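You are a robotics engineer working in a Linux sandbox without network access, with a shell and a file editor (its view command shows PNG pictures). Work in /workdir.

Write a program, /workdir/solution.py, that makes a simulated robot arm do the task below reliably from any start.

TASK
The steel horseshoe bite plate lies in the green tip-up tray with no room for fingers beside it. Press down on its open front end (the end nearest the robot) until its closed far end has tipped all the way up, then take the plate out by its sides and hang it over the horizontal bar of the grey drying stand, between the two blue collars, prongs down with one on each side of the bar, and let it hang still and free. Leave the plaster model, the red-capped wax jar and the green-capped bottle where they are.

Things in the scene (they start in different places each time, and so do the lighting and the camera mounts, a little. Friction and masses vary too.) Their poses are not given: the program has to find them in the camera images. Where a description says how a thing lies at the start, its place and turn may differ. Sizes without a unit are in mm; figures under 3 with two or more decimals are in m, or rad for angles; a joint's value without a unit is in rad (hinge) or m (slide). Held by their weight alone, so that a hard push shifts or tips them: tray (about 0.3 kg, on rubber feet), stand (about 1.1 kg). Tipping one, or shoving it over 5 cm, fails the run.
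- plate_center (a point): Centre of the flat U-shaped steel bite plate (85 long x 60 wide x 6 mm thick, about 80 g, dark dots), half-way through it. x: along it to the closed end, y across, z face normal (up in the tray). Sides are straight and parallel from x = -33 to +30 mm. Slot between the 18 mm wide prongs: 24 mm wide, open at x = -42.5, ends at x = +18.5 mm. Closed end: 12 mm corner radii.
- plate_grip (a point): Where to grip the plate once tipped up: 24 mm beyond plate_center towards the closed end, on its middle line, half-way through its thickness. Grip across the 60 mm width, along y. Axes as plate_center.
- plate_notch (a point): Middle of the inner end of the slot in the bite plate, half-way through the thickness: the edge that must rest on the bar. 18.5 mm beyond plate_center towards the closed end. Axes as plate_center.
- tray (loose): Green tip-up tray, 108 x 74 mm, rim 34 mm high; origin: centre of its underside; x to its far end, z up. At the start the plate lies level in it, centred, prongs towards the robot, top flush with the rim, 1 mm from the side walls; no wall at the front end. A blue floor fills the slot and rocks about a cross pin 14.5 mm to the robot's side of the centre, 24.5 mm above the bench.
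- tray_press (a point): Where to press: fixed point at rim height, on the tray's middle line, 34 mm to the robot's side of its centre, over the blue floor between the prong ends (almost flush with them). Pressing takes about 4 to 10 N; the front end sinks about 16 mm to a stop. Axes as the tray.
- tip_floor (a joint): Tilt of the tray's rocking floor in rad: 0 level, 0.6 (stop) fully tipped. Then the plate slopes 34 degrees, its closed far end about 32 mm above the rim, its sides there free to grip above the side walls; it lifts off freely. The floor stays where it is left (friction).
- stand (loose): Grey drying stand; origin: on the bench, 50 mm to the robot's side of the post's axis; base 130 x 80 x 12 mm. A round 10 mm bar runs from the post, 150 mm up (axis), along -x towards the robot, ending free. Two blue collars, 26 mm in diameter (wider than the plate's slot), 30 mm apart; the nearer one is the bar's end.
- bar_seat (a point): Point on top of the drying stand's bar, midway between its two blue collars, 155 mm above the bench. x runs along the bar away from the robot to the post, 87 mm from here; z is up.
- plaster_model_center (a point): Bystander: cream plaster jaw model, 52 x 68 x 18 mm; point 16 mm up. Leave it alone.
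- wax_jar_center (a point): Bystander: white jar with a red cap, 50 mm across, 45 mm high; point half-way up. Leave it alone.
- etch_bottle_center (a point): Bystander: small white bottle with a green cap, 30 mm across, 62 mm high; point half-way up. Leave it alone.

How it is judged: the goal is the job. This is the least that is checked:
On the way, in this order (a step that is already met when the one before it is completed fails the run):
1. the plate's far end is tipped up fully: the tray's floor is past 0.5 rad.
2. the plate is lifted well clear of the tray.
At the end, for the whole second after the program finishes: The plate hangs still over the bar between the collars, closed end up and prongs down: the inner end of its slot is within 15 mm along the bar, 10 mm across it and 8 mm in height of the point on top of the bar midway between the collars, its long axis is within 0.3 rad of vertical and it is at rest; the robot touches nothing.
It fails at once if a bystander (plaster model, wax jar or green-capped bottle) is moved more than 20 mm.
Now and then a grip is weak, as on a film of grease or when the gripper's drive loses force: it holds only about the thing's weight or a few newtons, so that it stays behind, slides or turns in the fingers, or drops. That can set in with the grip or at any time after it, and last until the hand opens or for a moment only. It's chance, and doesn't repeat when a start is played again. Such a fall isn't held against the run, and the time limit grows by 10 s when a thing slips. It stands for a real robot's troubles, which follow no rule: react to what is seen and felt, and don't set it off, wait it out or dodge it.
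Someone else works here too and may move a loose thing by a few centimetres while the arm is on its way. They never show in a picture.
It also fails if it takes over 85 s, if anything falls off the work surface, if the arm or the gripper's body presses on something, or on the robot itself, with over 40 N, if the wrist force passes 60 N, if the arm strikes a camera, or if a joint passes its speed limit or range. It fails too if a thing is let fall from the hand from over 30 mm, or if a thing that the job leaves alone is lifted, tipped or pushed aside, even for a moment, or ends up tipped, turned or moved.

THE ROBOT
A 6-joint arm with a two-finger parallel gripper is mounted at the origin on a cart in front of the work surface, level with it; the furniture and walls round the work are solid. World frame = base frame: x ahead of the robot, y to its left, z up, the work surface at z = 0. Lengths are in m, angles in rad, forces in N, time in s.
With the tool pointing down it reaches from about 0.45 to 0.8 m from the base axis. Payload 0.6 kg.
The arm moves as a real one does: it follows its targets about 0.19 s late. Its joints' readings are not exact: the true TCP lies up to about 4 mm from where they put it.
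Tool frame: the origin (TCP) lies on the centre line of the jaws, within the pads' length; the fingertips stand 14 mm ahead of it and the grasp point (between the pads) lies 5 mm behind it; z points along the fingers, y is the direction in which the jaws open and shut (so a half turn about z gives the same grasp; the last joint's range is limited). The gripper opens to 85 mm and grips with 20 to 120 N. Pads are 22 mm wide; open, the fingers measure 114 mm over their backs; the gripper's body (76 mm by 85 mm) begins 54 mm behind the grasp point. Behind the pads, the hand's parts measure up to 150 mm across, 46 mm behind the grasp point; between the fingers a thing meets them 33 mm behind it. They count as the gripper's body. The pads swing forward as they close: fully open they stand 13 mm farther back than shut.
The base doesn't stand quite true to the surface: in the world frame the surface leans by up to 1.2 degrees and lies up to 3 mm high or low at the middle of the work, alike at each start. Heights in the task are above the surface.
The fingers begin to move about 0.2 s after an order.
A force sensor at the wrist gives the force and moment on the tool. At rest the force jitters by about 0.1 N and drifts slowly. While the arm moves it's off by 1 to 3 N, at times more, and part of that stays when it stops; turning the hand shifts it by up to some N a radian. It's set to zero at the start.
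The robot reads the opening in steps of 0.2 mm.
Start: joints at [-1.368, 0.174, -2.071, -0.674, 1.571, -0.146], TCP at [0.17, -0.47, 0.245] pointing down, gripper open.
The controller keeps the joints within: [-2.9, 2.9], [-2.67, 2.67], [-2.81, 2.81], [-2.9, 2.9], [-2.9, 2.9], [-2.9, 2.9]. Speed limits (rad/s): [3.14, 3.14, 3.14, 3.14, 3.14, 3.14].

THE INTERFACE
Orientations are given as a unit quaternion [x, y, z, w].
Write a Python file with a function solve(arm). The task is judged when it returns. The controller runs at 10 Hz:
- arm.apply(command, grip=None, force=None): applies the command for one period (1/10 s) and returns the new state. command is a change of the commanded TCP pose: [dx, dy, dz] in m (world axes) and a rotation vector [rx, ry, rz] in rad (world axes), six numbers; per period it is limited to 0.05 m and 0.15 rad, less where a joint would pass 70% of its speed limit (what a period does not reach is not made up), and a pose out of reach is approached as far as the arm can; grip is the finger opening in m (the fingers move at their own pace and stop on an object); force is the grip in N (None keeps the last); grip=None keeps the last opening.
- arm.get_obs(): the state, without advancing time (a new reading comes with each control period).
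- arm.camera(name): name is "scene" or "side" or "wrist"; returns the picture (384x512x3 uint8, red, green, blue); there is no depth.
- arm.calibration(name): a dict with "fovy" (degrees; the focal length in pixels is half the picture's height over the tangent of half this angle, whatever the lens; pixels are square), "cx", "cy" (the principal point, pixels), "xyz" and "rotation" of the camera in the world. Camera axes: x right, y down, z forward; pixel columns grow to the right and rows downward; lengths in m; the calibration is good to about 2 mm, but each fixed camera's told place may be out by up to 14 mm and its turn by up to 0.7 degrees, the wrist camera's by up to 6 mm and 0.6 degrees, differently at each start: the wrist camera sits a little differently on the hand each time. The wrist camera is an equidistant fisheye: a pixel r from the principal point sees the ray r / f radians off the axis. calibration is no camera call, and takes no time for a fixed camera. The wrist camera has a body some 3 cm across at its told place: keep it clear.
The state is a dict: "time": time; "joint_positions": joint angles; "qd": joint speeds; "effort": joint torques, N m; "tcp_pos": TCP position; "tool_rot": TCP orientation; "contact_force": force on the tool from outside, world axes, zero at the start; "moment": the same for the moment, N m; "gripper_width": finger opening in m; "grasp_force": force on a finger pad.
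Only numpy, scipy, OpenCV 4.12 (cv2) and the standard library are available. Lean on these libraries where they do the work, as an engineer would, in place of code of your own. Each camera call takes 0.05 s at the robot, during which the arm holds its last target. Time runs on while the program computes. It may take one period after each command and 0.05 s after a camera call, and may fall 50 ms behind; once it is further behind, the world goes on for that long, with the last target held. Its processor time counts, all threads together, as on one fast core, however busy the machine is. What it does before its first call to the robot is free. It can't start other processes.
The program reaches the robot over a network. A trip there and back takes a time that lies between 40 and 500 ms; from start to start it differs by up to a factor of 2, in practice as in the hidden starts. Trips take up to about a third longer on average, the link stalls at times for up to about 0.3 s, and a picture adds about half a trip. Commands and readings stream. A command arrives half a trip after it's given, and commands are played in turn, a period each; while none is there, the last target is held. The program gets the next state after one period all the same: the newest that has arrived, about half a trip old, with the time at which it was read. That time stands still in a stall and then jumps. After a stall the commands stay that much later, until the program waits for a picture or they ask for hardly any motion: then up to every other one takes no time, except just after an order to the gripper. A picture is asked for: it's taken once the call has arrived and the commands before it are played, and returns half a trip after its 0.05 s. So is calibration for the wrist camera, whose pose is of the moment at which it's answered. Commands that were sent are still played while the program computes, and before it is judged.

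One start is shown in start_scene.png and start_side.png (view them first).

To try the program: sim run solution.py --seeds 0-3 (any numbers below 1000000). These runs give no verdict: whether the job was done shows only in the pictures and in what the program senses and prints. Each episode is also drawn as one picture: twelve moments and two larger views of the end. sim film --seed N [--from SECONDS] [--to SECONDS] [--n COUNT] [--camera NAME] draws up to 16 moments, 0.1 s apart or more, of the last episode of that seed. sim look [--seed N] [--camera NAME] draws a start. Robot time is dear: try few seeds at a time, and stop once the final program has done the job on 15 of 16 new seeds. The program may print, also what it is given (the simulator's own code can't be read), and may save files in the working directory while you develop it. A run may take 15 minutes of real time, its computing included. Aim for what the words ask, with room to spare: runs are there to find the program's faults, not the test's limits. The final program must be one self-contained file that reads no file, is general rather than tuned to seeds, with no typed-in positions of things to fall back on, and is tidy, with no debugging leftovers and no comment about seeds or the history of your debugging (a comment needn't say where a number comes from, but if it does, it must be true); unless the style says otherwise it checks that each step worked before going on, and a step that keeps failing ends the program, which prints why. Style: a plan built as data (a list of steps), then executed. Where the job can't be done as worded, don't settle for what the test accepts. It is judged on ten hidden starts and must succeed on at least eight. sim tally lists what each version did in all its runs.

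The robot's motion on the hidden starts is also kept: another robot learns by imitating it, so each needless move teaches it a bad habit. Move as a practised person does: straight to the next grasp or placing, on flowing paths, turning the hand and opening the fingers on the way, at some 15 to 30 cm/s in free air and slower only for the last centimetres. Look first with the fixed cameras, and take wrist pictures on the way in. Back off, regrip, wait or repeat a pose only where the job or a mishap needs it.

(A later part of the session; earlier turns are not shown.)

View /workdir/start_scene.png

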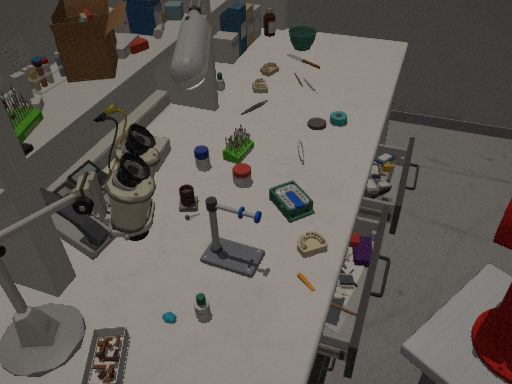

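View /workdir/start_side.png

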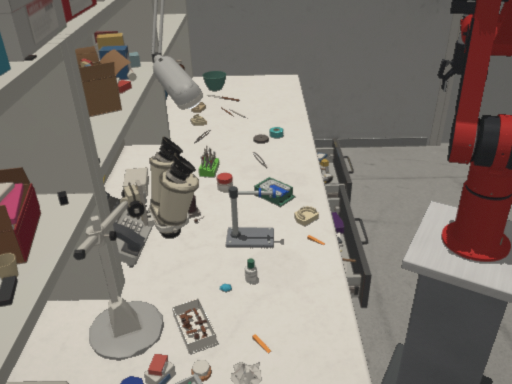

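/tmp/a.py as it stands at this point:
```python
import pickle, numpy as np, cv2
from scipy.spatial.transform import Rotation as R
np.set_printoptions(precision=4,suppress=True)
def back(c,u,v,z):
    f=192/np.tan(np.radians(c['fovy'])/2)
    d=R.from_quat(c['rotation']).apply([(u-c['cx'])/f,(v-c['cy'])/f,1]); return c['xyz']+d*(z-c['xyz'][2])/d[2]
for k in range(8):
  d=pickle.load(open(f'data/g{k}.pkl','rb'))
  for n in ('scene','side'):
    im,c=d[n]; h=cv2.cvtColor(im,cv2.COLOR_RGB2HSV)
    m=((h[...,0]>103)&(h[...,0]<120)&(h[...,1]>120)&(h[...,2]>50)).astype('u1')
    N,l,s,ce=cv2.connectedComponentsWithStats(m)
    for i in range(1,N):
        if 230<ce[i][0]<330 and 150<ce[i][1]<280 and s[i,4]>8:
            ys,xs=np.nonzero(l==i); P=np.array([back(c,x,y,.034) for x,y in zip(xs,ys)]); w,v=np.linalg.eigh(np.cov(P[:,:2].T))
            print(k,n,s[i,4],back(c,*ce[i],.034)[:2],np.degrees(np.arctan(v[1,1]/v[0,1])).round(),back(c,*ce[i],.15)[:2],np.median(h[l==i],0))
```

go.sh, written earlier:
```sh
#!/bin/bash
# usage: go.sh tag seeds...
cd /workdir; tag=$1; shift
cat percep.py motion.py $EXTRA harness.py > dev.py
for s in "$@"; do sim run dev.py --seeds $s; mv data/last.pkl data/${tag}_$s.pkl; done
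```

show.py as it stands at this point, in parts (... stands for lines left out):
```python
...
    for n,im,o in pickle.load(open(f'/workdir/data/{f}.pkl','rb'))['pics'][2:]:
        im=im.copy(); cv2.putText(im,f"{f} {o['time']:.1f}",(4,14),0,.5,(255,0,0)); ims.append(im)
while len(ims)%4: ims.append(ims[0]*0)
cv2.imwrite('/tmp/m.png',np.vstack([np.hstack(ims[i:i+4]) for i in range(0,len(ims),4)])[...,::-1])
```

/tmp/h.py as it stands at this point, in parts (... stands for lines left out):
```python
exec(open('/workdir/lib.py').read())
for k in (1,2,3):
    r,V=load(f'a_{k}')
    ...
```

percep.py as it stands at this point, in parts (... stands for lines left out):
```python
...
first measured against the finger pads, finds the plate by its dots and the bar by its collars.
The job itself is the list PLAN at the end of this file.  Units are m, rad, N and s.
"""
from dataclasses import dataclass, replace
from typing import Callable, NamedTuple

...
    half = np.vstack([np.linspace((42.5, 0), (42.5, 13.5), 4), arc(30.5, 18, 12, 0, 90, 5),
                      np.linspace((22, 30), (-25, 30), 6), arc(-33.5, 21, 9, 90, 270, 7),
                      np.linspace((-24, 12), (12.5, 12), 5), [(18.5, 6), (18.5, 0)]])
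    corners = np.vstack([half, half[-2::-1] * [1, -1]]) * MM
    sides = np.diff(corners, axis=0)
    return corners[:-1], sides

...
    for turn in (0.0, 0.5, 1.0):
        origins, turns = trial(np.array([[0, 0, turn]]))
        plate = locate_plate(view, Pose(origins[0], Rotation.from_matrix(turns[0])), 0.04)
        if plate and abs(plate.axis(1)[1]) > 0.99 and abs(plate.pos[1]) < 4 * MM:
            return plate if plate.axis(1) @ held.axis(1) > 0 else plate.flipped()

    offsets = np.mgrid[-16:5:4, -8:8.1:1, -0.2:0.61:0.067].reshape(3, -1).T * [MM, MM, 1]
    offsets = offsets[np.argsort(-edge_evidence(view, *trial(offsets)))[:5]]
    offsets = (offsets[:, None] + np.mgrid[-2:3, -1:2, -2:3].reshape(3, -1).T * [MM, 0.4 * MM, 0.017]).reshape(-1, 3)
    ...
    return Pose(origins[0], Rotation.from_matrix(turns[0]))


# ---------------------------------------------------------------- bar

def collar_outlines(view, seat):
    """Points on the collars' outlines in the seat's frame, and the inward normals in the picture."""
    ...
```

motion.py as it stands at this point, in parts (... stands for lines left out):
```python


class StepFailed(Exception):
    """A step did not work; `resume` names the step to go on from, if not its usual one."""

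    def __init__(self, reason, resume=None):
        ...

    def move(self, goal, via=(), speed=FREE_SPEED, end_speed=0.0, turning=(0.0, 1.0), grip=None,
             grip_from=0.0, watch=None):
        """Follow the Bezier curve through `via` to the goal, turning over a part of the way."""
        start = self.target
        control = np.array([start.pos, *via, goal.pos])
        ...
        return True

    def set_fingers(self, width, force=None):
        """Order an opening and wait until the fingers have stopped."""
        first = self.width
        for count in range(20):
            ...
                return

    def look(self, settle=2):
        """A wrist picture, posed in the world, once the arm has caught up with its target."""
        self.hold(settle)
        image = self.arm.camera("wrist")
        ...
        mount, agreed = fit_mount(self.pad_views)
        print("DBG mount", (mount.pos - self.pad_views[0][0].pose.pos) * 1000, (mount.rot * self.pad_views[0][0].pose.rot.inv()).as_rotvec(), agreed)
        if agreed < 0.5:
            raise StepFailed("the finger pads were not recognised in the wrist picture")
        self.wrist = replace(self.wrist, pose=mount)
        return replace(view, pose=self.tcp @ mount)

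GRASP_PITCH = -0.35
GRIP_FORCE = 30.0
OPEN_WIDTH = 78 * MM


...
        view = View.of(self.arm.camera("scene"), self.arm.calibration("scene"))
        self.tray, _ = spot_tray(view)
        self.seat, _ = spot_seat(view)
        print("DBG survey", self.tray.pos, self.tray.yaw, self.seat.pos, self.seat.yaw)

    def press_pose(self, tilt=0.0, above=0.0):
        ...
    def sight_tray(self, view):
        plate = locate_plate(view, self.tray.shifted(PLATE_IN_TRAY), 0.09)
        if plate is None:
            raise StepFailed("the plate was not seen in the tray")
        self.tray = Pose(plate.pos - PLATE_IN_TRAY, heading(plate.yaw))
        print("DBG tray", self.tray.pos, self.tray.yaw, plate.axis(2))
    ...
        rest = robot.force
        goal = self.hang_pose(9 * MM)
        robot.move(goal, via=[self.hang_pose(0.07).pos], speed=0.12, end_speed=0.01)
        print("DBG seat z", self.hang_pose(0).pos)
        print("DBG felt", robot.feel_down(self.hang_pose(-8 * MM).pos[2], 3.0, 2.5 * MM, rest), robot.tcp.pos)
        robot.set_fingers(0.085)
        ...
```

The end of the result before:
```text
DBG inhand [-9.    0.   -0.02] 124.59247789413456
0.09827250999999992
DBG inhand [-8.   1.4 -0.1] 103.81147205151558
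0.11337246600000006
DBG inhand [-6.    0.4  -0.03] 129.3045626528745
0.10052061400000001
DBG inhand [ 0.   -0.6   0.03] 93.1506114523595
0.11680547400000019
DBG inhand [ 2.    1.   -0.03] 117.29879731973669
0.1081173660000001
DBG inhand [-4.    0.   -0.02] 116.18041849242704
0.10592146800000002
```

```bash
cd /workdir; cat >> lib.py <<'E'
def overlay(v,pl,box=(150,170,160,130),S=5):
    x,y,w,h=box; big=cv2.resize(v.image[y:y+h,x:x+w],None,fx=S,fy=S,interpolation=cv2.INTER_CUBIC)
    if pl is not None:
      c,_=plate_outline()
      for z,col in ((.003,(255,0,0)),(-.003,(0,255,0))):
        cv2.polylines(big,[((v.project(pl.at(np.c_[c,np.full(len(c),z)]))-[x,y]+.5)*S).astype('i4')],True,col,1)
    return big
def sheet(ims,n):
    while len(ims)%n: ims.append(ims[0]*0)
    cv2.imwrite('/tmp/m.png',np.vstack([np.hstack(ims[i:i+n]) for i in range(0,len(ims),n)])[...,::-1])
E
cat > /tmp/h.py <<'E'
exec(open('/workdir/lib.py').read())
ims=[]
for k in (1,2,3):
    r,V=load(f'a_{k}')
    held=Pose(np.array([-.0149,0,.0188]),(hand_rot(0,-.35).inv()*heading(0,.585)))
    held=held.shifted([0,0,-.0036])
    for v,o in V[3:5]:
        v=replace(v,pose=T(o).inv()@v.pose); ims.append(overlay(v,held,(135,235,160,75),6))
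sheet(ims,2)
E
OMP_NUM_THREADS=1 python3 /tmp/h.py
```

View /tmp/m.png

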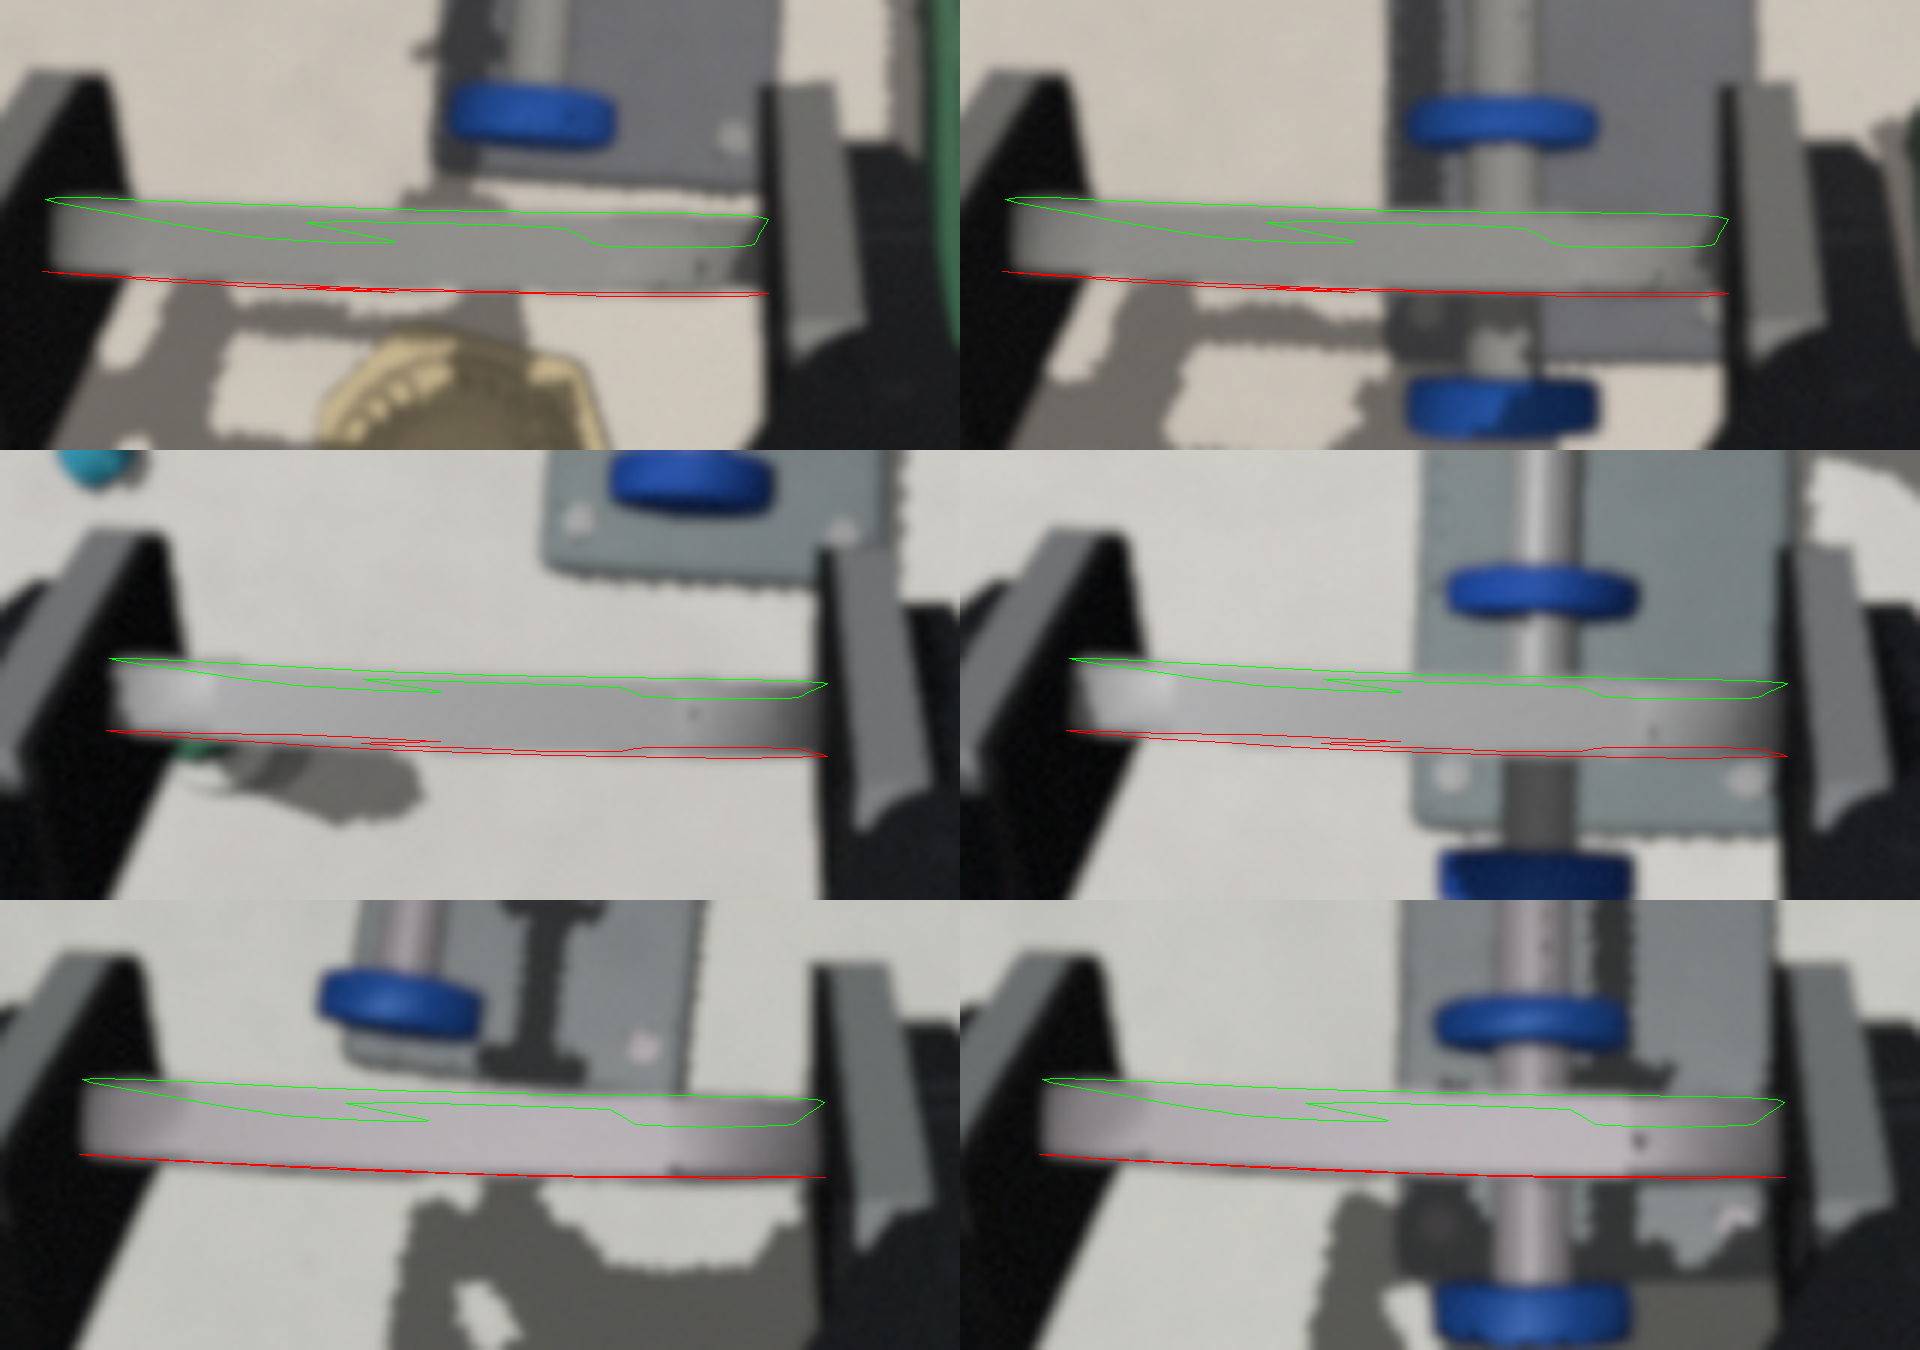

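```bash
cd /workdir; python3 - <<'E'
s=open('percep.py').read()
a=s.index("    offsets = np.mgrid[-16:5:4"); b=s.index("# ---------------------------------------------------------------- bar\n")
s=s[:a]+'''    coarse = np.mgrid[-16:5:5, -8:8.1:1, -0.2:0.61:0.08].reshape(3, -1).T * [MM, MM, 1]
    fine = np.mgrid[-2:3, -2:3, -1:2].reshape(3, -1).T * [MM, 0.5 * MM, 0.03]
    leads = np.vstack([np.zeros(3), coarse[np.argsort(-edge_evidence(view, *trial(coarse)))[:5]]])
    offsets = (leads[:, None] + fine).reshape(-1, 3)
    evidence = edge_evidence(view, *trial(offsets))
    unmoved = evidence[:len(fine)].max()
    print("DBG inhand", offsets[evidence.argmax()] / [MM, MM, 1], evidence.max(), unmoved)
    if evidence.max() < 25:
        return None
    if evidence.max() < unmoved + 20:
        return held
    origins, turns = trial(offsets[[evidence.argmax()]])
    return Pose(origins[0], Rotation.from_matrix(turns[0]))


'''+s[b:]
s=s.replace("[1, -1]]) * MM\n    sides = np.diff","[1, -1]]) * [1, 0.983] * MM    # the pads hide a sliver\n    sides = np.diff")
s=s.replace("        if plate and abs(plate.axis(1)[1]) > 0.99","        if plate and abs(plate.axis(1)[1]) > 0.99")
open('percep.py','w').write(s)
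E
cat > motion.py <<'E'


# ---------------------------------------------------------------- reach and room

def joints_for(tcp):
    """Joints 2 to 6 for a TCP pose and the place (out, up) of joint 4, or None if out of reach."""
    shoulder, upper, fore, link, offset, hand = 0.2916, 0.3564, 0.2867, 0.2091, 0.0724, 0.2185
    wrist = tcp.at([0, 0, -hand])
    base = heading(np.arctan2(wrist[1], wrist[0]) - np.arcsin(min(offset / np.hypot(*wrist[:2]), 1))).inv()
    wrist, ahead = base.apply(wrist), base.apply(tcp.axis(2))
    lean, swing = np.arctan2(-ahead[2], ahead[0]), np.arcsin(ahead[1])
    out, up = wrist[0] - link * np.sin(lean), wrist[2] - link * np.cos(lean)
    fold = (out ** 2 + (up - shoulder) ** 2 - upper ** 2 - fore ** 2) / (2 * upper * fore)
    if abs(fold) > 0.97:
        return None
    elbow = np.arccos(fold)
    q2 = np.arctan2(out, up - shoulder) - np.arctan2(fore * np.sin(elbow), upper + fore * fold)
    spin = (Rotation.from_euler("YZ", [lean, swing]).inv() * base * tcp.rot).apply([1, 0, 0])
    return np.array([q2, -elbow, lean - q2 - elbow, np.pi / 2 + swing, np.arctan2(-spin[1], spin[2])]), out, up


def reachable(tcp):
    """Whether the arm takes the pose with its joints in range and its wrist clear of base and bench."""
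    solution = joints_for(tcp)
    if solution is None:
        return False
    joints, out, up = solution
    return np.all(np.abs(joints) < [2.5, 2.7, 2.75, 2.6, 2.75]) and out > 0.15 and up > 0.12


def hand_points(width, camera):
    """Points over the hand and the wrist camera, in the tool frame."""
    half, tip = width / 2 / MM, fingertip_z(width) / MM
    sections = [(11, half, half + 7, tip), (11, half, half + 13, tip - 6), (11, half, half + 14, tip - 22),
                (14, half, half + 20, tip - 38), (19, 0, half, -38), (19, half, min(half + 40, 75), -51),
                (38, 0, 43, -59), (19, 43, 66, -75), (38, 0, 43, -85), (40, 0, 43, -115),
                (45, 0, 45, -145), (45, 0, 45, -175), (45, 0, 45, -205)]
    points = [(x, side * y, z) for depth, inner, outer, z in sections for side in (1, -1)
              for x in (-depth, 0, depth) for y in np.linspace(inner, outer, 3)]
    return np.vstack([np.array(points) * MM, camera + 22 * MM * np.vstack([np.eye(3), -np.eye(3)])])


def box_distance(frame, low, high, points):
    """Distance of the points from a box, given in mm in the frame; negative inside."""
    local = frame.inv().at(points)
    beyond = np.maximum(np.multiply(low, MM) - local, local - np.multiply(high, MM))
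    return np.linalg.norm(np.maximum(beyond, 0), axis=-1) + np.minimum(beyond.max(-1), 0)


def find_clutter(view, tray):
    """Tops (x, y, z) of the coloured things on the bench: red cap, green cap, and low ones like plaster."""
    hue, saturation, value = cv2.split(cv2.cvtColor(view.image, cv2.COLOR_RGB2HSV))
    coloured = (saturation > np.median(saturation[value > 100]) + 28) & (value > 60)
    tops = []
    for mask, height in (((hue < 7) | (hue > 172), 45), ((hue > 35) & (hue < 95), 62), ((hue > 8) & (hue < 32), 18)):
        pixels = np.argwhere(cv2.erode((mask & coloured).astype(np.uint8), np.ones((3, 3))))[::9, ::-1]
        if len(pixels):
            points = view.on_level(pixels, tray.pos[2] + height * MM)
            if height > 50:
                below = view.on_level(pixels, tray.pos[2] + 20 * MM)
                points = points[box_distance(tray, (-54, -37, 0), (54, 37, 34), below) > 25 * MM]
            tops.append(points)
    return np.vstack([np.empty((0, 3)), *tops])


# ---------------------------------------------------------------- robot

PERIOD = 0.1
FREE_SPEED = 0.28
ACCELERATION = 0.55
TURN_LEVER = 0.34       # a turn of 1 rad is paced like this much travel


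class StepFailed(Exception):
    """A step did not work; `resume` names the step to go on from, if not its usual one."""

    def __init__(self, reason, resume=None):
        super().__init__(reason)
        self.resume = resume


class Robot:
    """Smooth moves and posed wrist pictures on top of the arm's interface."""

    def __init__(self, arm):
        self.arm = arm
        self.state = arm.get_obs()
        self.target = self.tcp
        told = View.of(arm.camera("wrist"), arm.calibration("wrist"), fisheye=True)
        self.wrist = replace(told, pose=self.tcp.inv() @ told.pose)
        self.pad_views = [(self.wrist, self.width)]
        self.mount_measured = False

    @property
    def tcp(self):
        return Pose(np.array(self.state["tcp_pos"]), Rotation.from_quat(self.state["tool_rot"]))

    @property
    def width(self):
        return self.state["gripper_width"]

    @property
    def push(self):
        """Upward force on the tool."""
        return self.state["contact_force"][2]

    def send(self, pose, grip=None, force=None):
        turn = (pose.rot * self.target.rot.inv()).as_rotvec()
        self.state = self.arm.apply(np.r_[pose.pos - self.target.pos, turn], grip=grip, force=force)
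        self.target = pose

    def hold(self, periods, grip=None, force=None):
        for _ in range(periods):
            self.send(self.target, grip, force)

    def move(self, goal, via=(), speed=FREE_SPEED, end_speed=0.0, turning=(0.0, 1.0), grip=None,
             grip_from=0.0, watch=None):
        """Follow the Bezier curve through `via` to the goal, turning over a part of the way."""
        start = self.target
        u = np.linspace(0, 1, 200)
        path = bezier([start.pos, *via, goal.pos], u)
        phase = np.clip((u - turning[0]) / (turning[1] - turning[0]), 0, 1)
        phase = phase * phase * (3 - 2 * phase)
        turn = short_turn(start, goal)
        steps = np.hypot(np.linalg.norm(np.diff(path, axis=0), axis=1),
                         np.diff(phase) * np.linalg.norm(turn) * TURN_LEVER) + 1e-9
        run = np.cumsum(steps) - steps / 2
        pace = np.minimum(speed, np.sqrt(2 * ACCELERATION * np.minimum(
            run, 0.7 * (steps.sum() - run) + end_speed ** 2 / (2 * ACCELERATION))))
        clock = np.r_[0, np.cumsum(steps / pace)]
        for t in np.linspace(0, clock[-1], int(np.ceil(clock[-1] / PERIOD)) + 1)[1:]:
            pos = np.array([np.interp(t, clock, path[:, axis]) for axis in range(3)])
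            rot = Rotation.from_rotvec(np.interp(t, clock, phase) * turn) * start.rot
            self.send(Pose(pos, rot), grip if np.interp(t, clock, u) >= grip_from else None)
            if watch:
                watch()

    def feel_down(self, lowest, limit, lead, watch=None):
        """Creep down until the upward force reaches `limit`; tell whether it did above `lowest`.

        The target stays within about `lead` of the arm, which bounds the force however late it is felt.
        """
        for _ in range(80):
            if self.push >= limit:
                return True
            if self.tcp.pos[2] < lowest:
                break
            room = self.target.pos[2] - (self.tcp.pos[2] - lead)
            self.send(self.target.shifted(-UP * np.clip(room, 0.15 * MM, 1.5 * MM)))
            if watch:
                watch()
        return False

    def set_fingers(self, width, force=None):
        """Order an opening and wait until the fingers have stopped."""
        first, since = self.width, self.state["time"]
        for _ in range(25):
            before, stamp = self.width, self.state["time"]
            self.hold(1, width, force)
            stopped = abs(self.width - before) < 0.5 * MM and self.state["time"] > stamp + 0.05
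            if stopped and (abs(self.width - first) > 3 * MM or self.state["time"] > since + 1.4):
                return

    def look(self):
        """A wrist picture, posed in the world, once the arm has caught up with its target."""
        self.hold(2)
        image = self.arm.camera("wrist")
        self.state = self.arm.get_obs()
        self.target = self.tcp
        if not self.mount_measured:
            self.measure_mount(image)
        return replace(self.wrist, image=image, pose=self.tcp @ self.wrist.pose)

    def measure_mount(self, image):
        """Fit the wrist camera's place on the hand to the pads, open at the start and shut now."""
        self.pad_views.append((replace(self.wrist, image=image), self.width))
        mount, agreed = fit_mount(self.pad_views)
        print("DBG mount", (mount.pos - self.wrist.pose.pos) * 1000, (mount.rot * self.wrist.pose.rot.inv()).as_rotvec(), agreed)
        if agreed < 0.45:
            raise StepFailed("the finger pads were not recognised in the wrist picture")
        self.wrist, self.mount_measured = replace(self.wrist, pose=mount), True


def short_turn(start, goal):
    """Rotation vector from one pose to the other, the way round that keeps the last joint in range."""
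    turn = (goal.rot * start.rot.inv()).as_rotvec()
    angle, ends = np.linalg.norm(turn), [joints_for(start), joints_for(goal)]
    if angle > 1 and all(ends) and abs(ends[0][0][-1] - ends[1][0][-1]) > np.pi:
        return turn * (1 - 2 * np.pi / angle)
    return turn


# ---------------------------------------------------------------- the job

GRASP_PITCH = -0.35     # leaning back at the tray leaves the wrist room to stand the plate upright
GRIP_FORCE = 40.0
OPEN_WIDTH = 78 * MM
GRIP_WIDTH = 52 * MM
EMPTY_WIDTH = 56 * MM   # an opening below this has no plate in it
PRESS_EDGE = 7.5 * MM   # the shut fingertips bear on a sloping floor this far ahead of their middle
PRONGS_CLEAR = 78 * MM  # notch height over the seat at which the prong tips just clear the collars


def on_floor(tilt):
    """The plate's pose in the tray when the floor is tilted."""
    return Pose(TRAY_PIN, heading(0, tilt)) @ Pose(PLATE_IN_TRAY - TRAY_PIN, heading(0))


class Job:
    """What is known about the scene, and the steps of the plan."""

    def __init__(self, arm):
        self.arm = arm
        self.robot = Robot(arm)
        self.tray = self.seat = self.plate = None
        self.held = None            # the plate's pose in the tool frame
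        self.slipped = False        # whether it has moved in the fingers since it was gripped
        self.overview = None        # the wrist picture in which a lost plate was found
        self.clutter = np.empty((0, 3))

    # ---- poses

    def press_pose(self, tilt=0.0, above=0.0):
        """Shut fingertips on the press point of the floor at a tilt, or above it."""
        point = self.tray.at(TRAY_PIN + heading(0, tilt).apply(TRAY_PRESS - TRAY_PIN))
        rot = hand_rot(self.tray.yaw, 0.0)
        return Pose(point + above * UP - rot.apply([PRESS_EDGE, 0, fingertip_z(0)]), rot)

    def hanging_plate(self, slope=np.pi / 2, drawn=0.0):
        """The plate with its notch on the seat, or drawn off the bar along its length."""
        rot = heading(self.seat.yaw, slope)
        return Pose(self.seat.pos + rot.apply([drawn, 0, 0] - PLATE_NOTCH), rot)

    def hang_slope(self, held):
        """The most upright slope at which the arm can put the plate on the bar, or None."""
        for slope in np.pi / 2 + np.array([0, -0.06, 0.06, -0.12, 0.12, -0.18, 0.18, -0.24, -0.3]):
            poses = [self.hanging_plate(slope, drawn) @ held.inv() for drawn in (0, PRONGS_CLEAR)]
            if all(map(reachable, poses)) and self.room(poses[0], PLATE_WIDTH) > 3 * MM:
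                return slope
        return None

    def hang_pose(self, drawn):
        slope = self.hang_slope(self.held)
        if slope is None:
            raise StepFailed("the bar is out of reach with the plate held like this", "set down")
        return self.hanging_plate(slope, drawn) @ self.held.inv()

    def room(self, tcp, width):
        """Least distance from the hand to the tray, the stand and the other things on the bench."""
        points = tcp.at(hand_points(width, self.robot.wrist.pose.pos))
        boxes = [(self.tray, (-54, -37, -20), (54, 37, 34)), (self.seat, (-28, -40, -175), (102, 40, -143)),
                 (self.seat, (75, -13, -175), (99, 13, 14)), (self.seat, (-23, -13, -18), (21, 13, 8)),
                 (self.seat, (0, -5, -10), (87, 5, 0))]
        room = min(box_distance(*box, points).min() for box in boxes)
        if len(self.clutter):
            apart, nearest = cKDTree(self.clutter[:, :2]).query(points[:, :2])
            room = min(room, np.maximum(apart - 4 * MM, points[:, 2] - self.clutter[nearest, 2] - 2 * MM).min())
        return room

    def travel(self, goal, width, rise=0.03, watch=None):
        """Move to the goal on the lowest arch, at least `rise` high, that keeps the hand clear."""
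        start = self.robot.target
        turn, u = short_turn(start, goal), np.linspace(0.15, 0.85, 8)
        phases = np.clip((u - 0.15) / 0.7, 0, 1)
        rots = Rotation.from_rotvec(np.outer(phases * phases * (3 - 2 * phases), turn)) * start.rot
        lowest = max(start.pos[2], goal.pos[2], min(start.pos[2], goal.pos[2]) + rise)
        for top in lowest + np.array([0, 0.05, 0.1, 0.18, 0.28]):
            via = [np.r_[end.pos[:2], top] for end in (start, start, goal, goal)]
            path = bezier([start.pos, *via, goal.pos], u)
            need = min(12 * MM, self.room(start, width), self.room(goal, width))
            if all(self.room(Pose(pos, rot), width) >= need for pos, rot in zip(path, rots)):
                break
        self.robot.move(goal, via, turning=(0.15, 0.85), grip=None if watch else width, watch=watch)

    # ---- looking

    def sight_in_tray(self, tilt):
        """Find the plate on the tray's floor, expected at a tilt, and with it the tray."""
        view = self.robot.look()
        for expected in (tilt, FULL_TILT - tilt):
            plate = locate_plate(view, self.tray @ on_floor(expected), 0.1)
            if plate:
                rot = heading(plate.yaw)
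                self.plate, self.tray = plate, Pose(plate.pos - rot.apply(on_floor(plate.slope).pos), rot)
                print("DBG tray", self.tray.pos, self.tray.yaw, plate.slope, plate.axis(1)[2])
                return
        raise StepFailed("the plate was not seen in the tray")

    def sight_bar(self):
        """Check how the plate sits in the fingers and find the seat, from one picture."""
        view = self.robot.look()
        self.check_grip()
        held = locate_held_plate(replace(view, pose=self.robot.wrist.pose), self.held)
        if held:
            change = self.held.inv() @ held
            if np.linalg.norm(change.at(PLATE_GRIP) - PLATE_GRIP) > 2.5 * MM or change.rot.magnitude() > 0.06:
                print("The plate has moved in the fingers; allowing for it.")
                print("DBG change", change.at(PLATE_GRIP) - PLATE_GRIP, change.slope)
                self.held, self.slipped = held, True
        seat = locate_seat(view, self.seat, 0.09)
        if seat:
            self.seat = seat
            print("DBG seat", seat.pos, seat.yaw)
        return seat is not None and held is not None

    def check_grip(self):
        if self.robot.width < EMPTY_WIDTH:
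            self.plate, self.held = self.robot.tcp @ self.held, None
            raise StepFailed("the plate slipped out of the fingers", "find plate")

    def hangs_well(self, plate):
        notch = self.seat.inv().at(plate.at(PLATE_NOTCH))
        print("DBG final", notch, plate.axis(0))
        return np.all(np.abs(notch) < np.array([13, 6, 6]) * MM) and plate.axis(0)[2] > np.cos(0.22)

    # ---- steps

    def survey(self):
        """Find the tray and the stand in the scene camera, and in the side camera if in doubt."""
        trays, seats = [], []
        for name in ("scene", "side"):
            view = View.of(self.arm.camera(name), self.arm.calibration(name))
            trays.append(spot_tray(view))
            seats.append(spot_seat(view))
            (tray, tray_score), (seat, seat_score) = (max(found, key=lambda f: f[1]) for found in (trays, seats))
            if min(tray_score, seat_score) > 0.7:
                break
        if min(tray_score, seat_score) < 0.4:
            raise StepFailed("the tray or the stand was not seen by the fixed cameras")
        self.tray, self.seat = tray, seat
        print("DBG survey", tray.pos, tray.yaw, tray_score, seat.pos, seat.yaw, seat_score)

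    def approach(self):
        """Swing over the tray, shutting the fingers on the way, and find the plate."""
        robot, goal = self.robot, self.press_pose(above=0.10)
        start = robot.target.pos
        middle = (start + goal.pos) / 2
        middle[:2] *= max(1, (0.45 + 0.2 * np.linalg.norm(goal.pos - start)) / np.linalg.norm(middle[:2]))
        middle[2] = max(start[2], goal.pos[2])
        robot.move(goal, [middle], grip=0.0)
        self.sight_in_tray(0.0)

    def aim(self):
        """Come down to just above the press point and make sure the tray is still under it."""
        goal = self.press_pose(above=0.022)
        self.robot.move(goal, [goal.pos + 0.03 * UP], grip=0.0)
        self.sight_in_tray(0.0)
        if np.linalg.norm(self.press_pose(above=0.022).pos - goal.pos) > 12 * MM:
            raise StepFailed("the tray has been moved")

    def tip(self):
        """Press the front end down to its stop, then rise, open the fingers and check the slope."""
        robot = self.robot
        rest = robot.push

        def watch():
            if robot.push - rest > 22:
                robot.move(self.press_pose(above=0.03))
                raise StepFailed("the fingertips met something hard above the stop")

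        robot.move(self.press_pose(above=2 * MM), [self.press_pose(above=10 * MM).pos], speed=0.08, end_speed=0.025)
        robot.move(self.press_pose(FULL_TILT, above=2 * MM), speed=0.025, end_speed=0.025, watch=watch)
        print("DBG press", self.press_pose().pos, self.press_pose(FULL_TILT).pos)
        felt = robot.feel_down(self.press_pose(FULL_TILT).pos[2] - 7 * MM, rest + 13, 3.3 * MM)
        print("DBG felt", felt, robot.tcp.pos)
        goal = self.press_pose(above=0.04).shifted(self.tray.axis(0) * 0.01)
        robot.move(goal, [robot.target.pos + 0.04 * UP], grip=OPEN_WIDTH, grip_from=0.25)
        self.sight_in_tray(FULL_TILT)
        if self.plate.slope < FULL_TILT - 0.07:
            raise StepFailed(f"the plate has tipped only {self.plate.slope:.2f} rad")

    def grasp(self):
        """Take the tipped-up plate by its sides, the fingertips just above the tray's walls."""
        rot = hand_rot(self.plate.yaw, GRASP_PITCH)
        goal = Pose(self.plate.at(PLATE_GRIP) + rot.apply([0, 0, 2.5 * MM]), rot)
        self.robot.move(goal, [goal.pos + 0.025 * UP], speed=0.2, turning=(0, 0.9))
        self.grip()

    def grip(self):
        robot = self.robot
        robot.set_fingers(GRIP_WIDTH, GRIP_FORCE)
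        if robot.state["grasp_force"] < GRIP_FORCE / 3:
            robot.hold(2)
        print("DBG grip", robot.width, robot.state["grasp_force"], robot.state["contact_force"])
        if not EMPTY_WIDTH < robot.width < PLATE_WIDTH + 3 * MM or robot.state["grasp_force"] < GRIP_FORCE / 3:
            robot.set_fingers(OPEN_WIDTH)
            raise StepFailed("the fingers did not close firmly on the plate's sides")
        held = robot.tcp.inv() @ self.plate
        # The pads centre the plate and square it up.
        rot = Rotation.from_euler("y", np.arctan2(-held.axis(0)[2], held.axis(0)[0]))
        self.held = Pose(held.pos * [1, 0, 1], rot if held.axis(1)[1] > 0 else rot * HALF_TURN)
        self.slipped = False

    def carry(self):
        """Lift the plate out and bring it, turning upright, to where the camera sees both collars."""
        robot = self.robot
        over = self.hang_pose(PRONGS_CLEAR)
        here = robot.target.pos
        across = self.seat.inv().at(here)[1]
        goal = Pose(over.pos + self.seat.rot.apply([-0.03, np.clip(across, -0.02, 0.02), 0.025]),
                    Rotation.from_rotvec(0.3 * self.seat.axis(1)) * over.rot)
        robot.move(goal, [here + 0.08 * UP, np.r_[here[:2], goal.pos[2]]], turning=(0.2, 1.0), watch=self.check_grip)
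        self.sight_bar()

    def align(self):
        """Bring the prong tips over the gap between the collars and make sure they are there."""
        goal = self.hang_pose(PRONGS_CLEAR)
        self.robot.move(goal, [goal.pos + 0.015 * UP], watch=self.check_grip)
        if not self.sight_bar():
            raise StepFailed("the collars or the held plate were not seen", "step back")
        better = self.hang_pose(PRONGS_CLEAR)
        if np.linalg.norm(better.pos - goal.pos) > 9 * MM or (better.rot * goal.rot.inv()).magnitude() > 0.1:
            raise StepFailed("the plate is not over the gap yet")

    def step_back(self):
        """Draw back and up for a freer view of the bar."""
        goal = self.robot.target.shifted(self.seat.rot.apply([-0.035, 0, 0.03]))
        self.robot.move(Pose(goal.pos, Rotation.from_rotvec(0.2 * self.seat.axis(1)) * goal.rot), watch=self.check_grip)
        if not self.sight_bar():
            raise StepFailed("the collars or the held plate were not seen")

    def lower(self):
        """Lower the plate over the bar until its notch is felt to rest on it."""
        robot = self.robot
        rest = robot.push
        doubt = 9 * MM if self.slipped else 0.0
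        entry, near, home = (self.hang_pose(drawn) for drawn in (PRONGS_CLEAR - 5 * MM, 4 * MM + doubt, 0))

        def back_out(reason):
            robot.move(entry.shifted(0.015 * UP), speed=0.15, watch=self.check_grip)
            self.slipped = True
            raise StepFailed(reason)

        def watch():
            self.check_grip()
            if robot.push - rest > 10 and robot.tcp.pos[2] > home.pos[2] + 22 * MM:
                back_out("the plate struck something on its way down")

        robot.move(near, [entry.pos, entry.pos], speed=0.12, end_speed=0.01, turning=(0, 0.4), watch=watch)
        felt = robot.feel_down(home.pos[2] - 6 * MM - doubt, rest + 3, 2.3 * MM, self.check_grip)
        print("DBG seat z", home.pos, felt, robot.tcp.pos)
        if not felt:
            # A weak grip lets the bar push the plate up between the pads with hardly any force.
            self.sight_bar()
            notch = self.seat.inv().at((robot.tcp @ self.held).at(PLATE_NOTCH))
            if abs(notch[0]) > 12 * MM or abs(notch[1]) > 5 * MM or notch[2] > 4 * MM:
                back_out("the bar was not felt under the notch")

    def release(self):
        self.robot.set_fingers(OPEN_WIDTH + 6 * MM)
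        if self.robot.width < PLATE_WIDTH + 10 * MM:
            raise StepFailed("the fingers did not open")
        self.plate, self.held = self.hanging_plate(), None

    def verify(self):
        """Lift the hand away, straightening it, and see that the plate hangs well and still."""
        robot = self.robot
        goal = Pose(self.seat.at([0, 0, 0.07]), hand_rot(self.seat.yaw, -0.1))
        robot.move(goal, [robot.target.at([0, 0, -0.035])], grip=OPEN_WIDTH + 6 * MM)
        sightings = []
        for _ in range(12):
            plate = locate_plate(robot.look(), self.hanging_plate(), 0.05)
            if plate is None and len(sightings) == 0:
                raise StepFailed("the plate was not seen on the bar")
            if plate:
                sightings.append(plate.at(PLATE_DOTS[:8].mean(0)))
                if len(sightings) > 1 and np.linalg.norm(sightings[-1] - sightings[-2]) < 1.5 * MM:
                    if self.hangs_well(plate):
                        return
                    raise StepFailed("the plate hangs askew")
        raise StepFailed("the plate does not come to rest")

    # ---- steps after a mishap

    def find_plate(self):
        """Look for the plate where it was lost, then round about, and choose how to go on."""
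        robot = self.robot
        lost, between = self.plate.pos, (self.tray.pos + self.seat.pos) / 2
        for place in (lost, between, self.seat.at([0.02, 0.08, 0]), self.tray.at([0.06, -0.06, 0])):
            yaw = self.tray.yaw if np.linalg.norm((place - self.tray.pos)[:2]) < 0.05 else self.seat.yaw
            for height in (0.13, 0.225):
                goal = Pose(np.r_[place[:2], self.tray.pos[2] + height] + heading(yaw).apply([-0.03, 0, 0]),
                            hand_rot(yaw, 0.0))
                if self.room(goal, OPEN_WIDTH) > 0.03 and place is lost:
                    break
            self.travel(goal, OPEN_WIDTH, rise=0.0)
            view = robot.look()
            level = Pose(np.r_[place[:2], self.tray.pos[2] + 0.01], heading(0))
            for expected, radius in ((self.tray @ on_floor(FULL_TILT), 0.06), (level, 0.3), (self.hanging_plate(), 0.09)):
                plate = locate_plate(view, expected, radius)
                if plate:
                    print("DBG found", plate.pos, plate.yaw, plate.axis(0), plate.axis(2))
                    self.plate, self.overview = plate, view
                    self.clutter = find_clutter(view, self.tray)
                    return self.next_for_plate()
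        raise StepFailed("the plate was not found")

    def next_for_plate(self):
        if self.hangs_well(self.plate):
            return "verify"
        bedded = (self.tray @ on_floor(self.plate.slope)).inv() @ self.plate
        if np.linalg.norm(bedded.pos) < 5 * MM and bedded.rot.magnitude() < 0.1:
            return "grasp" if self.plate.slope > FULL_TILT - 0.07 else "aim"
        return "pick up"

    def plan_pick(self, plate, slants):
        """A free, reachable grasp of a stray plate's sides, or None.

        A slant is the angle from the fingers to the prongs' direction; at a quarter turn or more
        the grasp only serves to move the plate.
        """
        if (plate.axis(2) @ UP if abs(plate.slope) < 1.2 else -plate.axis(2) @ self.seat.axis(0)) < 0:
            plate = plate.flipped()
        rim = plate.at(np.array([(x, y, -3) for x in (-40, 40) for y in (-25, 25)]) * MM)
        bench = min(rim[:, 2].mean() if np.ptp(rim[:, 2]) < 7 * MM else rim[:, 2].min(), self.tray.pos[2] + 6 * MM)
        side = plate.at(np.mgrid[-33:30.1:1.5, 0:1, -2.5:2.6:1].reshape(3, -1).T * MM)
        tip = fingertip_z(PLATE_WIDTH)
        for slant in slants:
            to_hang = abs(slant) < 1.5
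            rot = plate.rot * hand_rot(0 if slant > 0 else np.pi, abs(slant) - np.pi / 2)
            for along in np.array((22, 16) if to_hang else (5, 18, -10, -22)) * MM:
                for depth in np.arange(12, -7, -1) * MM:
                    tcp = Pose(plate.at([along, 0, 0]) + rot.apply([0, 0, depth - tip]), rot)
                    if tcp.at(hand_points(PLATE_WIDTH, self.robot.wrist.pose.pos))[:, 2].min() < bench + 0.7 * MM:
                        continue
                    x, _, z = tcp.inv().at(side).T
                    if np.sum((np.abs(x) < 11 * MM) & (z < tip)) < 9 or not reachable(tcp):
                        break
                    if (min(self.room(tcp.shifted(rise * UP), PICK_WIDTH) for rise in (0, 0.03, 0.06, 0.1)) > 1 * MM
                            and (not to_hang or self.hang_slope(tcp.inv() @ plate))):
                        return tcp, plate, to_hang
        return None

    def pick_up(self):
        """Grasp the plate where it has come to lie: for hanging if that can be done, else to move it."""
        robot = self.robot
        pick = self.plan_pick(self.plate, (0.63, 0.8, 0.96, np.pi / 2, -np.pi / 2))
        if pick is None:
            raise StepFailed("the plate lies where the fingers can't get at its sides")
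        tcp, plate, to_hang = pick
        print("DBG pick", tcp.pos, (tcp.inv() @ plate).pos, to_hang)
        self.travel(tcp.shifted(0.045 * UP), PICK_WIDTH)
        closer = locate_plate(robot.look(), plate, 0.02)
        if closer:
            slant = np.arccos(-tcp.axis(2) @ plate.axis(0)) * -np.sign(tcp.axis(1) @ plate.axis(1))
            tcp, plate, to_hang = self.plan_pick(closer, [slant]) or pick
            print("DBG pick", tcp.pos, (tcp.inv() @ plate).pos, to_hang)
        self.plate, rest = plate, robot.push
        robot.move(tcp.shifted(6 * MM * UP), [tcp.pos + 0.03 * UP], speed=0.08, end_speed=0.01)
        robot.feel_down(tcp.pos[2] + 1.5 * MM, rest + 4, 3 * MM)
        if robot.push > rest + 4 and robot.tcp.pos[2] > tcp.pos[2] + 3 * MM:
            raise StepFailed("the fingers met something beside the plate")
        robot.move(tcp)
        self.grip()
        if plate.axis(0)[2] > 0.9:
            robot.move(robot.target.shifted((PRONGS_CLEAR + 0.02) * UP), speed=0.15, watch=self.check_grip)
        return "carry" if to_hang else "set down"

    def free_spot(self):
        """A pose on bare bench from which the plate can be picked up for hanging, or None."""
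        view = self.overview or self.robot.look()
        grey = smooth(view.image.min(2))
        bare = np.pad((grey > 0.8 * np.percentile(grey, 70)).astype(np.float32)[1:-1, 1:-1], 1)
        disc = np.mgrid[-60:61:12, -48:49:12, 0:1].reshape(3, -1).T * MM
        spots = []
        for reach in np.arange(0.48, 0.62, 0.025):
            for bearing in np.arctan2(self.tray.pos[1], self.tray.pos[0]) + np.arange(-0.5, 0.9, 0.05):
                spot = Pose(heading(bearing).apply([reach, 0, self.tray.pos[2] + PLATE_THICKNESS / 2]), heading(bearing))
                share = sample(bare, view.project(spot.at(disc))).mean()
                if share > 0.8:
                    spots.append((np.linalg.norm(spot.pos - self.robot.target.pos) - 2 * share, spot))
        for _, spot in sorted(spots, key=lambda entry: entry[0]):
            poses = [spot @ self.held.inv(), spot @ Pose(PLATE_GRIP + [0, 0, 0.012], hand_rot(0, -0.6))]
            if all(reachable(pose) and self.room(pose, OPEN_WIDTH) > 0.02 for pose in poses):
                return spot
        return None

    def set_down(self):
        """Lay the plate on bare bench, prongs towards the robot, to take it anew."""
        robot = self.robot
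        if self.held.axis(2)[2] > 0:
            self.held = self.held.flipped()
        spot = self.free_spot()
        if spot is None:
            raise StepFailed("there is no free spot to lay the plate down")
        goal = spot @ self.held.inv()
        print("DBG spot", spot.pos, spot.yaw)
        self.travel(goal.shifted(0.012 * UP), PLATE_WIDTH, rise=0.09, watch=self.check_grip)
        robot.hold(3)
        if not robot.feel_down(goal.pos[2] - 0.012, robot.push + 3, 3 * MM, self.check_grip):
            raise StepFailed("the bench was not felt under the plate")
        self.plate, self.held = robot.tcp @ self.held, None
        robot.set_fingers(PICK_WIDTH)


class Step(NamedTuple):
    """An action and the step to go on from if it fails.  An action may return the step to follow."""
    name: str
    action: Callable
    on_failure: str
    then: str | None


PLAN = [
    Step("survey", Job.survey, on_failure="survey", then="approach"),
    Step("approach", Job.approach, on_failure="survey", then="aim"),
    Step("aim", Job.aim, on_failure="aim", then="tip"),
    Step("tip", Job.tip, on_failure="aim", then="grasp"),
    Step("grasp", Job.grasp, on_failure="find plate", then="carry"),
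    Step("carry", Job.carry, on_failure="find plate", then="align"),
    Step("align", Job.align, on_failure="align", then="lower"),
    Step("lower", Job.lower, on_failure="align", then="release"),
    Step("release", Job.release, on_failure="release", then="verify"),
    Step("verify", Job.verify, on_failure="find plate", then=None),
    # Only after a mishap:
    Step("step back", Job.step_back, on_failure="step back", then="align"),
    Step("find plate", Job.find_plate, on_failure="find plate", then="pick up"),
    Step("pick up", Job.pick_up, on_failure="find plate", then="carry"),
    Step("set down", Job.set_down, on_failure="set down", then="find plate"),
]
MAX_FAILURES = 3        # of any one step
MAX_STEPS = 40


def solve(arm):
    job = Job(arm)
    steps = {step.name: step for step in PLAN}
    failures = Counter()
    name = PLAN[0].name
    for _ in range(MAX_STEPS):
        step = steps[name]
        print("DBG >", name, round(job.robot.state["time"], 1))
        try:
            name = step.action(job) or step.then
        except StepFailed as failure:
            failures[step.name] += 1
            if failures[step.name] >= MAX_FAILURES:
                print(f"Giving up: '{step.name}' keeps failing: {failure}.")
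                return
            name = failure.resume or step.on_failure
            print(f"'{step.name}' failed: {failure}; going on from '{name}'.")
        if name is None:
            print("The plate hangs still on the bar.")
            return
    print("Giving up: the plate is still not on the bar after many attempts.")
E
sed -i 's/^from dataclasses/from collections import Counter\nfrom dataclasses/' percep.py
sed -i 's/^OPEN_WIDTH = 78 \* MM/&\nPICK_WIDTH = 72 * MM    # narrower, for a plate that has fallen among other things/' motion.py
cat percep.py motion.py > full.py; cat > /tmp/ik.py <<'E'
exec(open('/workdir/lib.py').read())
from full import *
r,_=load('he_0'); print(max(np.abs(joints_for(T(o))[0]-o['joint_positions'][1:]).max() for _,_,o in r['steps']))
E
python3 /tmp/ik.py; ./go.sh b 4 5 6
```

```text
0.0008888429964450106
seed 4: ran (47.03 s, 0.12 s of it while the program computed)
  peaks (forces smoothed over 0.04 s; joint_speed as a share of its limit): {'wrist_N': 17.98, 'joint_speed': 0.62}
  printed:
    DBG > survey 0.0
    DBG survey [ 0.6391 -0.0047  0.    ] -0.39999999999999997 0.8049641587413077 [0.4989 0.2599 0.155 ] 0.6735157097243454 0.9109591836336817
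    DBG > approach 0.0
    DBG mount [ 0.3447  0.7285 -4.5733] [-0.0017 -0.0037  0.003 ] 0.8541666666666666
    DBG tray [ 0.6428 -0.003  -0.002 ] -0.3475418567315254 -0.007251547463543151 -0.011296375629719684
    DBG > aim 4.1
    DBG tray [ 0.6428 -0.0037 -0.0027] -0.3488828526012556 -0.020312999311044785 -0.00011643243035310393
    DBG > tip 5.5
    DBG press [0.6038 0.0105 0.0453] [0.6019 0.0112 0.0326]
    DBG felt True [0.6039 0.011  0.0319]
    DBG tray [ 0.6442 -0.0038 -0.0024] -0.35079910233616557 0.5788685497158533 -0.009824132668125152
    DBG > grasp 9.1
    DBG grip 0.058745 44.08109709620476 [0.0094 0.2087 0.8004]
    DBG > carry 10.9
    DBG inhand [ 4.   -0.5   0.07] 63.32101882847661 56.59109098869632
    DBG seat [0.4949 0.2618 0.1541] 0.5687031321075997
    DBG > align 14.2
    DBG inhand [4.   0.5  0.04] 90.9261583899166 80.17429514607524
    DBG seat [0.496  0.2611 0.1554] 0.5609375315222942
    DBG > lower 15.8
    DBG seat z [0.4965 0.2614 0.1605] True [0.4963 0.2615 0.159 ]
    DBG > release 18.1
    DBG > verify 18.8
    'verify' failed: the plate was not seen on the bar; going on from 'find plate'.
    DBG > find plate 20.8
    'find plate' failed: the plate was not found; going on from 'find plate'.
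    DBG > find plate 28.2
    'find plate' failed: the plate was not found; going on from 'find plate'.
    DBG > find plate 36.9
    Giving up: 'find plate' keeps failing: the plate was not found.
seed 4 drawn, picture: /workdir/pics/film_15_4.png
1 run
seed 5: ran (21.84 s, 0.05 s of it while the program computed)
  peaks (forces smoothed over 0.04 s; joint_speed as a share of its limit): {'wrist_N': 25.38, 'joint_speed': 0.67}
  printed:
    DBG > survey 0.0
    DBG survey [ 0.5792 -0.0362  0.    ] -0.356278536288762 0.8843508796074344 [0.4458 0.2747 0.155 ] 0.3594389457088076 0.9807852431455905
    DBG > approach 0.0
    DBG mount [-3.5752 -1.0469 -3.6504] [-0.0007  0.0025 -0.0042] 0.875
    DBG tray [ 0.5731 -0.0355  0.0002] -0.3822094807166415 -0.003958419393849537 -0.027190742248147742
    DBG > aim 4.0
    DBG tray [ 0.5726 -0.0358 -0.0005] -0.38180502322535154 -0.0067319849783623684 -0.014217494581754975
    DBG > tip 5.2
    DBG press [ 0.5341 -0.0204  0.0475] [ 0.5323 -0.0196  0.0348]
    DBG felt True [ 0.5329 -0.0196  0.0338]
    DBG tray [ 0.5722 -0.0353 -0.0013] -0.38346157157807836 0.58765443703374 -0.005909374703886999
    DBG > grasp 8.2
    DBG grip 0.058745 44.19826224446297 [-0.216  -0.1181  3.788 ]
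    DBG > carry 10.1
    DBG inhand [-1.    0.    0.01] 141.87141084174075 139.46135701338386
    DBG seat [0.4363 0.2793 0.1556] 0.30610813686641347
    DBG > align 13.2
    DBG inhand [-1.    0.    0.01] 158.43025318996584 155.58628102253775
    DBG seat [0.437  0.2781 0.1584] 0.29262361575890067
    DBG > lower 14.7
    DBG seat z [0.4377 0.2783 0.1635] True [0.4373 0.278  0.1603]
    DBG > release 17.1
    DBG > verify 17.7
    DBG final [-0.     -0.0004 -0.0034] [ 0.0263 -0.0439  0.9987]
    The plate hangs still on the bar.
seed 5 drawn, picture: /workdir/pics/film_16_5.png
1 run
seed 6: ran (23.21 s, 0.07 s of it while the program computed)
  peaks (forces smoothed over 0.04 s; joint_speed as a share of its limit): {'wrist_N': 26.65, 'joint_speed': 0.6}
  printed:
    DBG > survey 0.0
    DBG survey [0.5718 0.014  0.    ] -0.17143634216123996 0.7645035440172561 [0.5101 0.3088 0.155 ] 0.7380442078256246 0.9364621779962841
    DBG > approach 0.0
    DBG mount [ 0.8596 -1.2365  4.1726] [-0.0024 -0.0023  0.0016] 0.8854166666666666
    DBG tray [ 0.5536  0.0156 -0.0007] -0.17159467684056154 -0.021924594418097906 -0.01385904635270498
    DBG > aim 4.4
    DBG tray [ 0.5537  0.0147 -0.0009] -0.17089259036883128 -0.020617831986602216 -0.009865155070016616
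    DBG > tip 5.7
    DBG press [0.5128 0.0218 0.047 ] [0.5109 0.0221 0.0344]
    DBG felt True [0.5122 0.0222 0.0332]
    DBG tray [ 0.5543  0.0147 -0.0005] -0.17342310927616608 0.5816101006389955 -0.007934620117024914
    DBG > grasp 9.2
    DBG grip 0.058745 43.98975156247616 [-2.1183  0.0957  1.0326]
    DBG > carry 11.0
    DBG inhand [ 0.   -0.5  -0.01] 118.71815146457986 112.63798367475383
    DBG seat [0.4929 0.3068 0.1535] 0.6717313035859472
    DBG > align 14.2
    DBG inhand [-1.   -0.5  -0.01] 109.5891426493647 106.49965933112955
    DBG seat [0.4932 0.3058 0.1552] 0.6699472193681033
    DBG > lower 15.7
    DBG seat z [0.4939 0.3063 0.1601] True [0.4936 0.3063 0.1589]
    DBG > release 18.1
    DBG > verify 18.8
    DBG final [ 0.0001 -0.     -0.0012] [0.0158 0.0121 0.9998]
    The plate hangs still on the bar.
seed 6 drawn, picture: /workdir/pics/film_17_6.png
1 run
```

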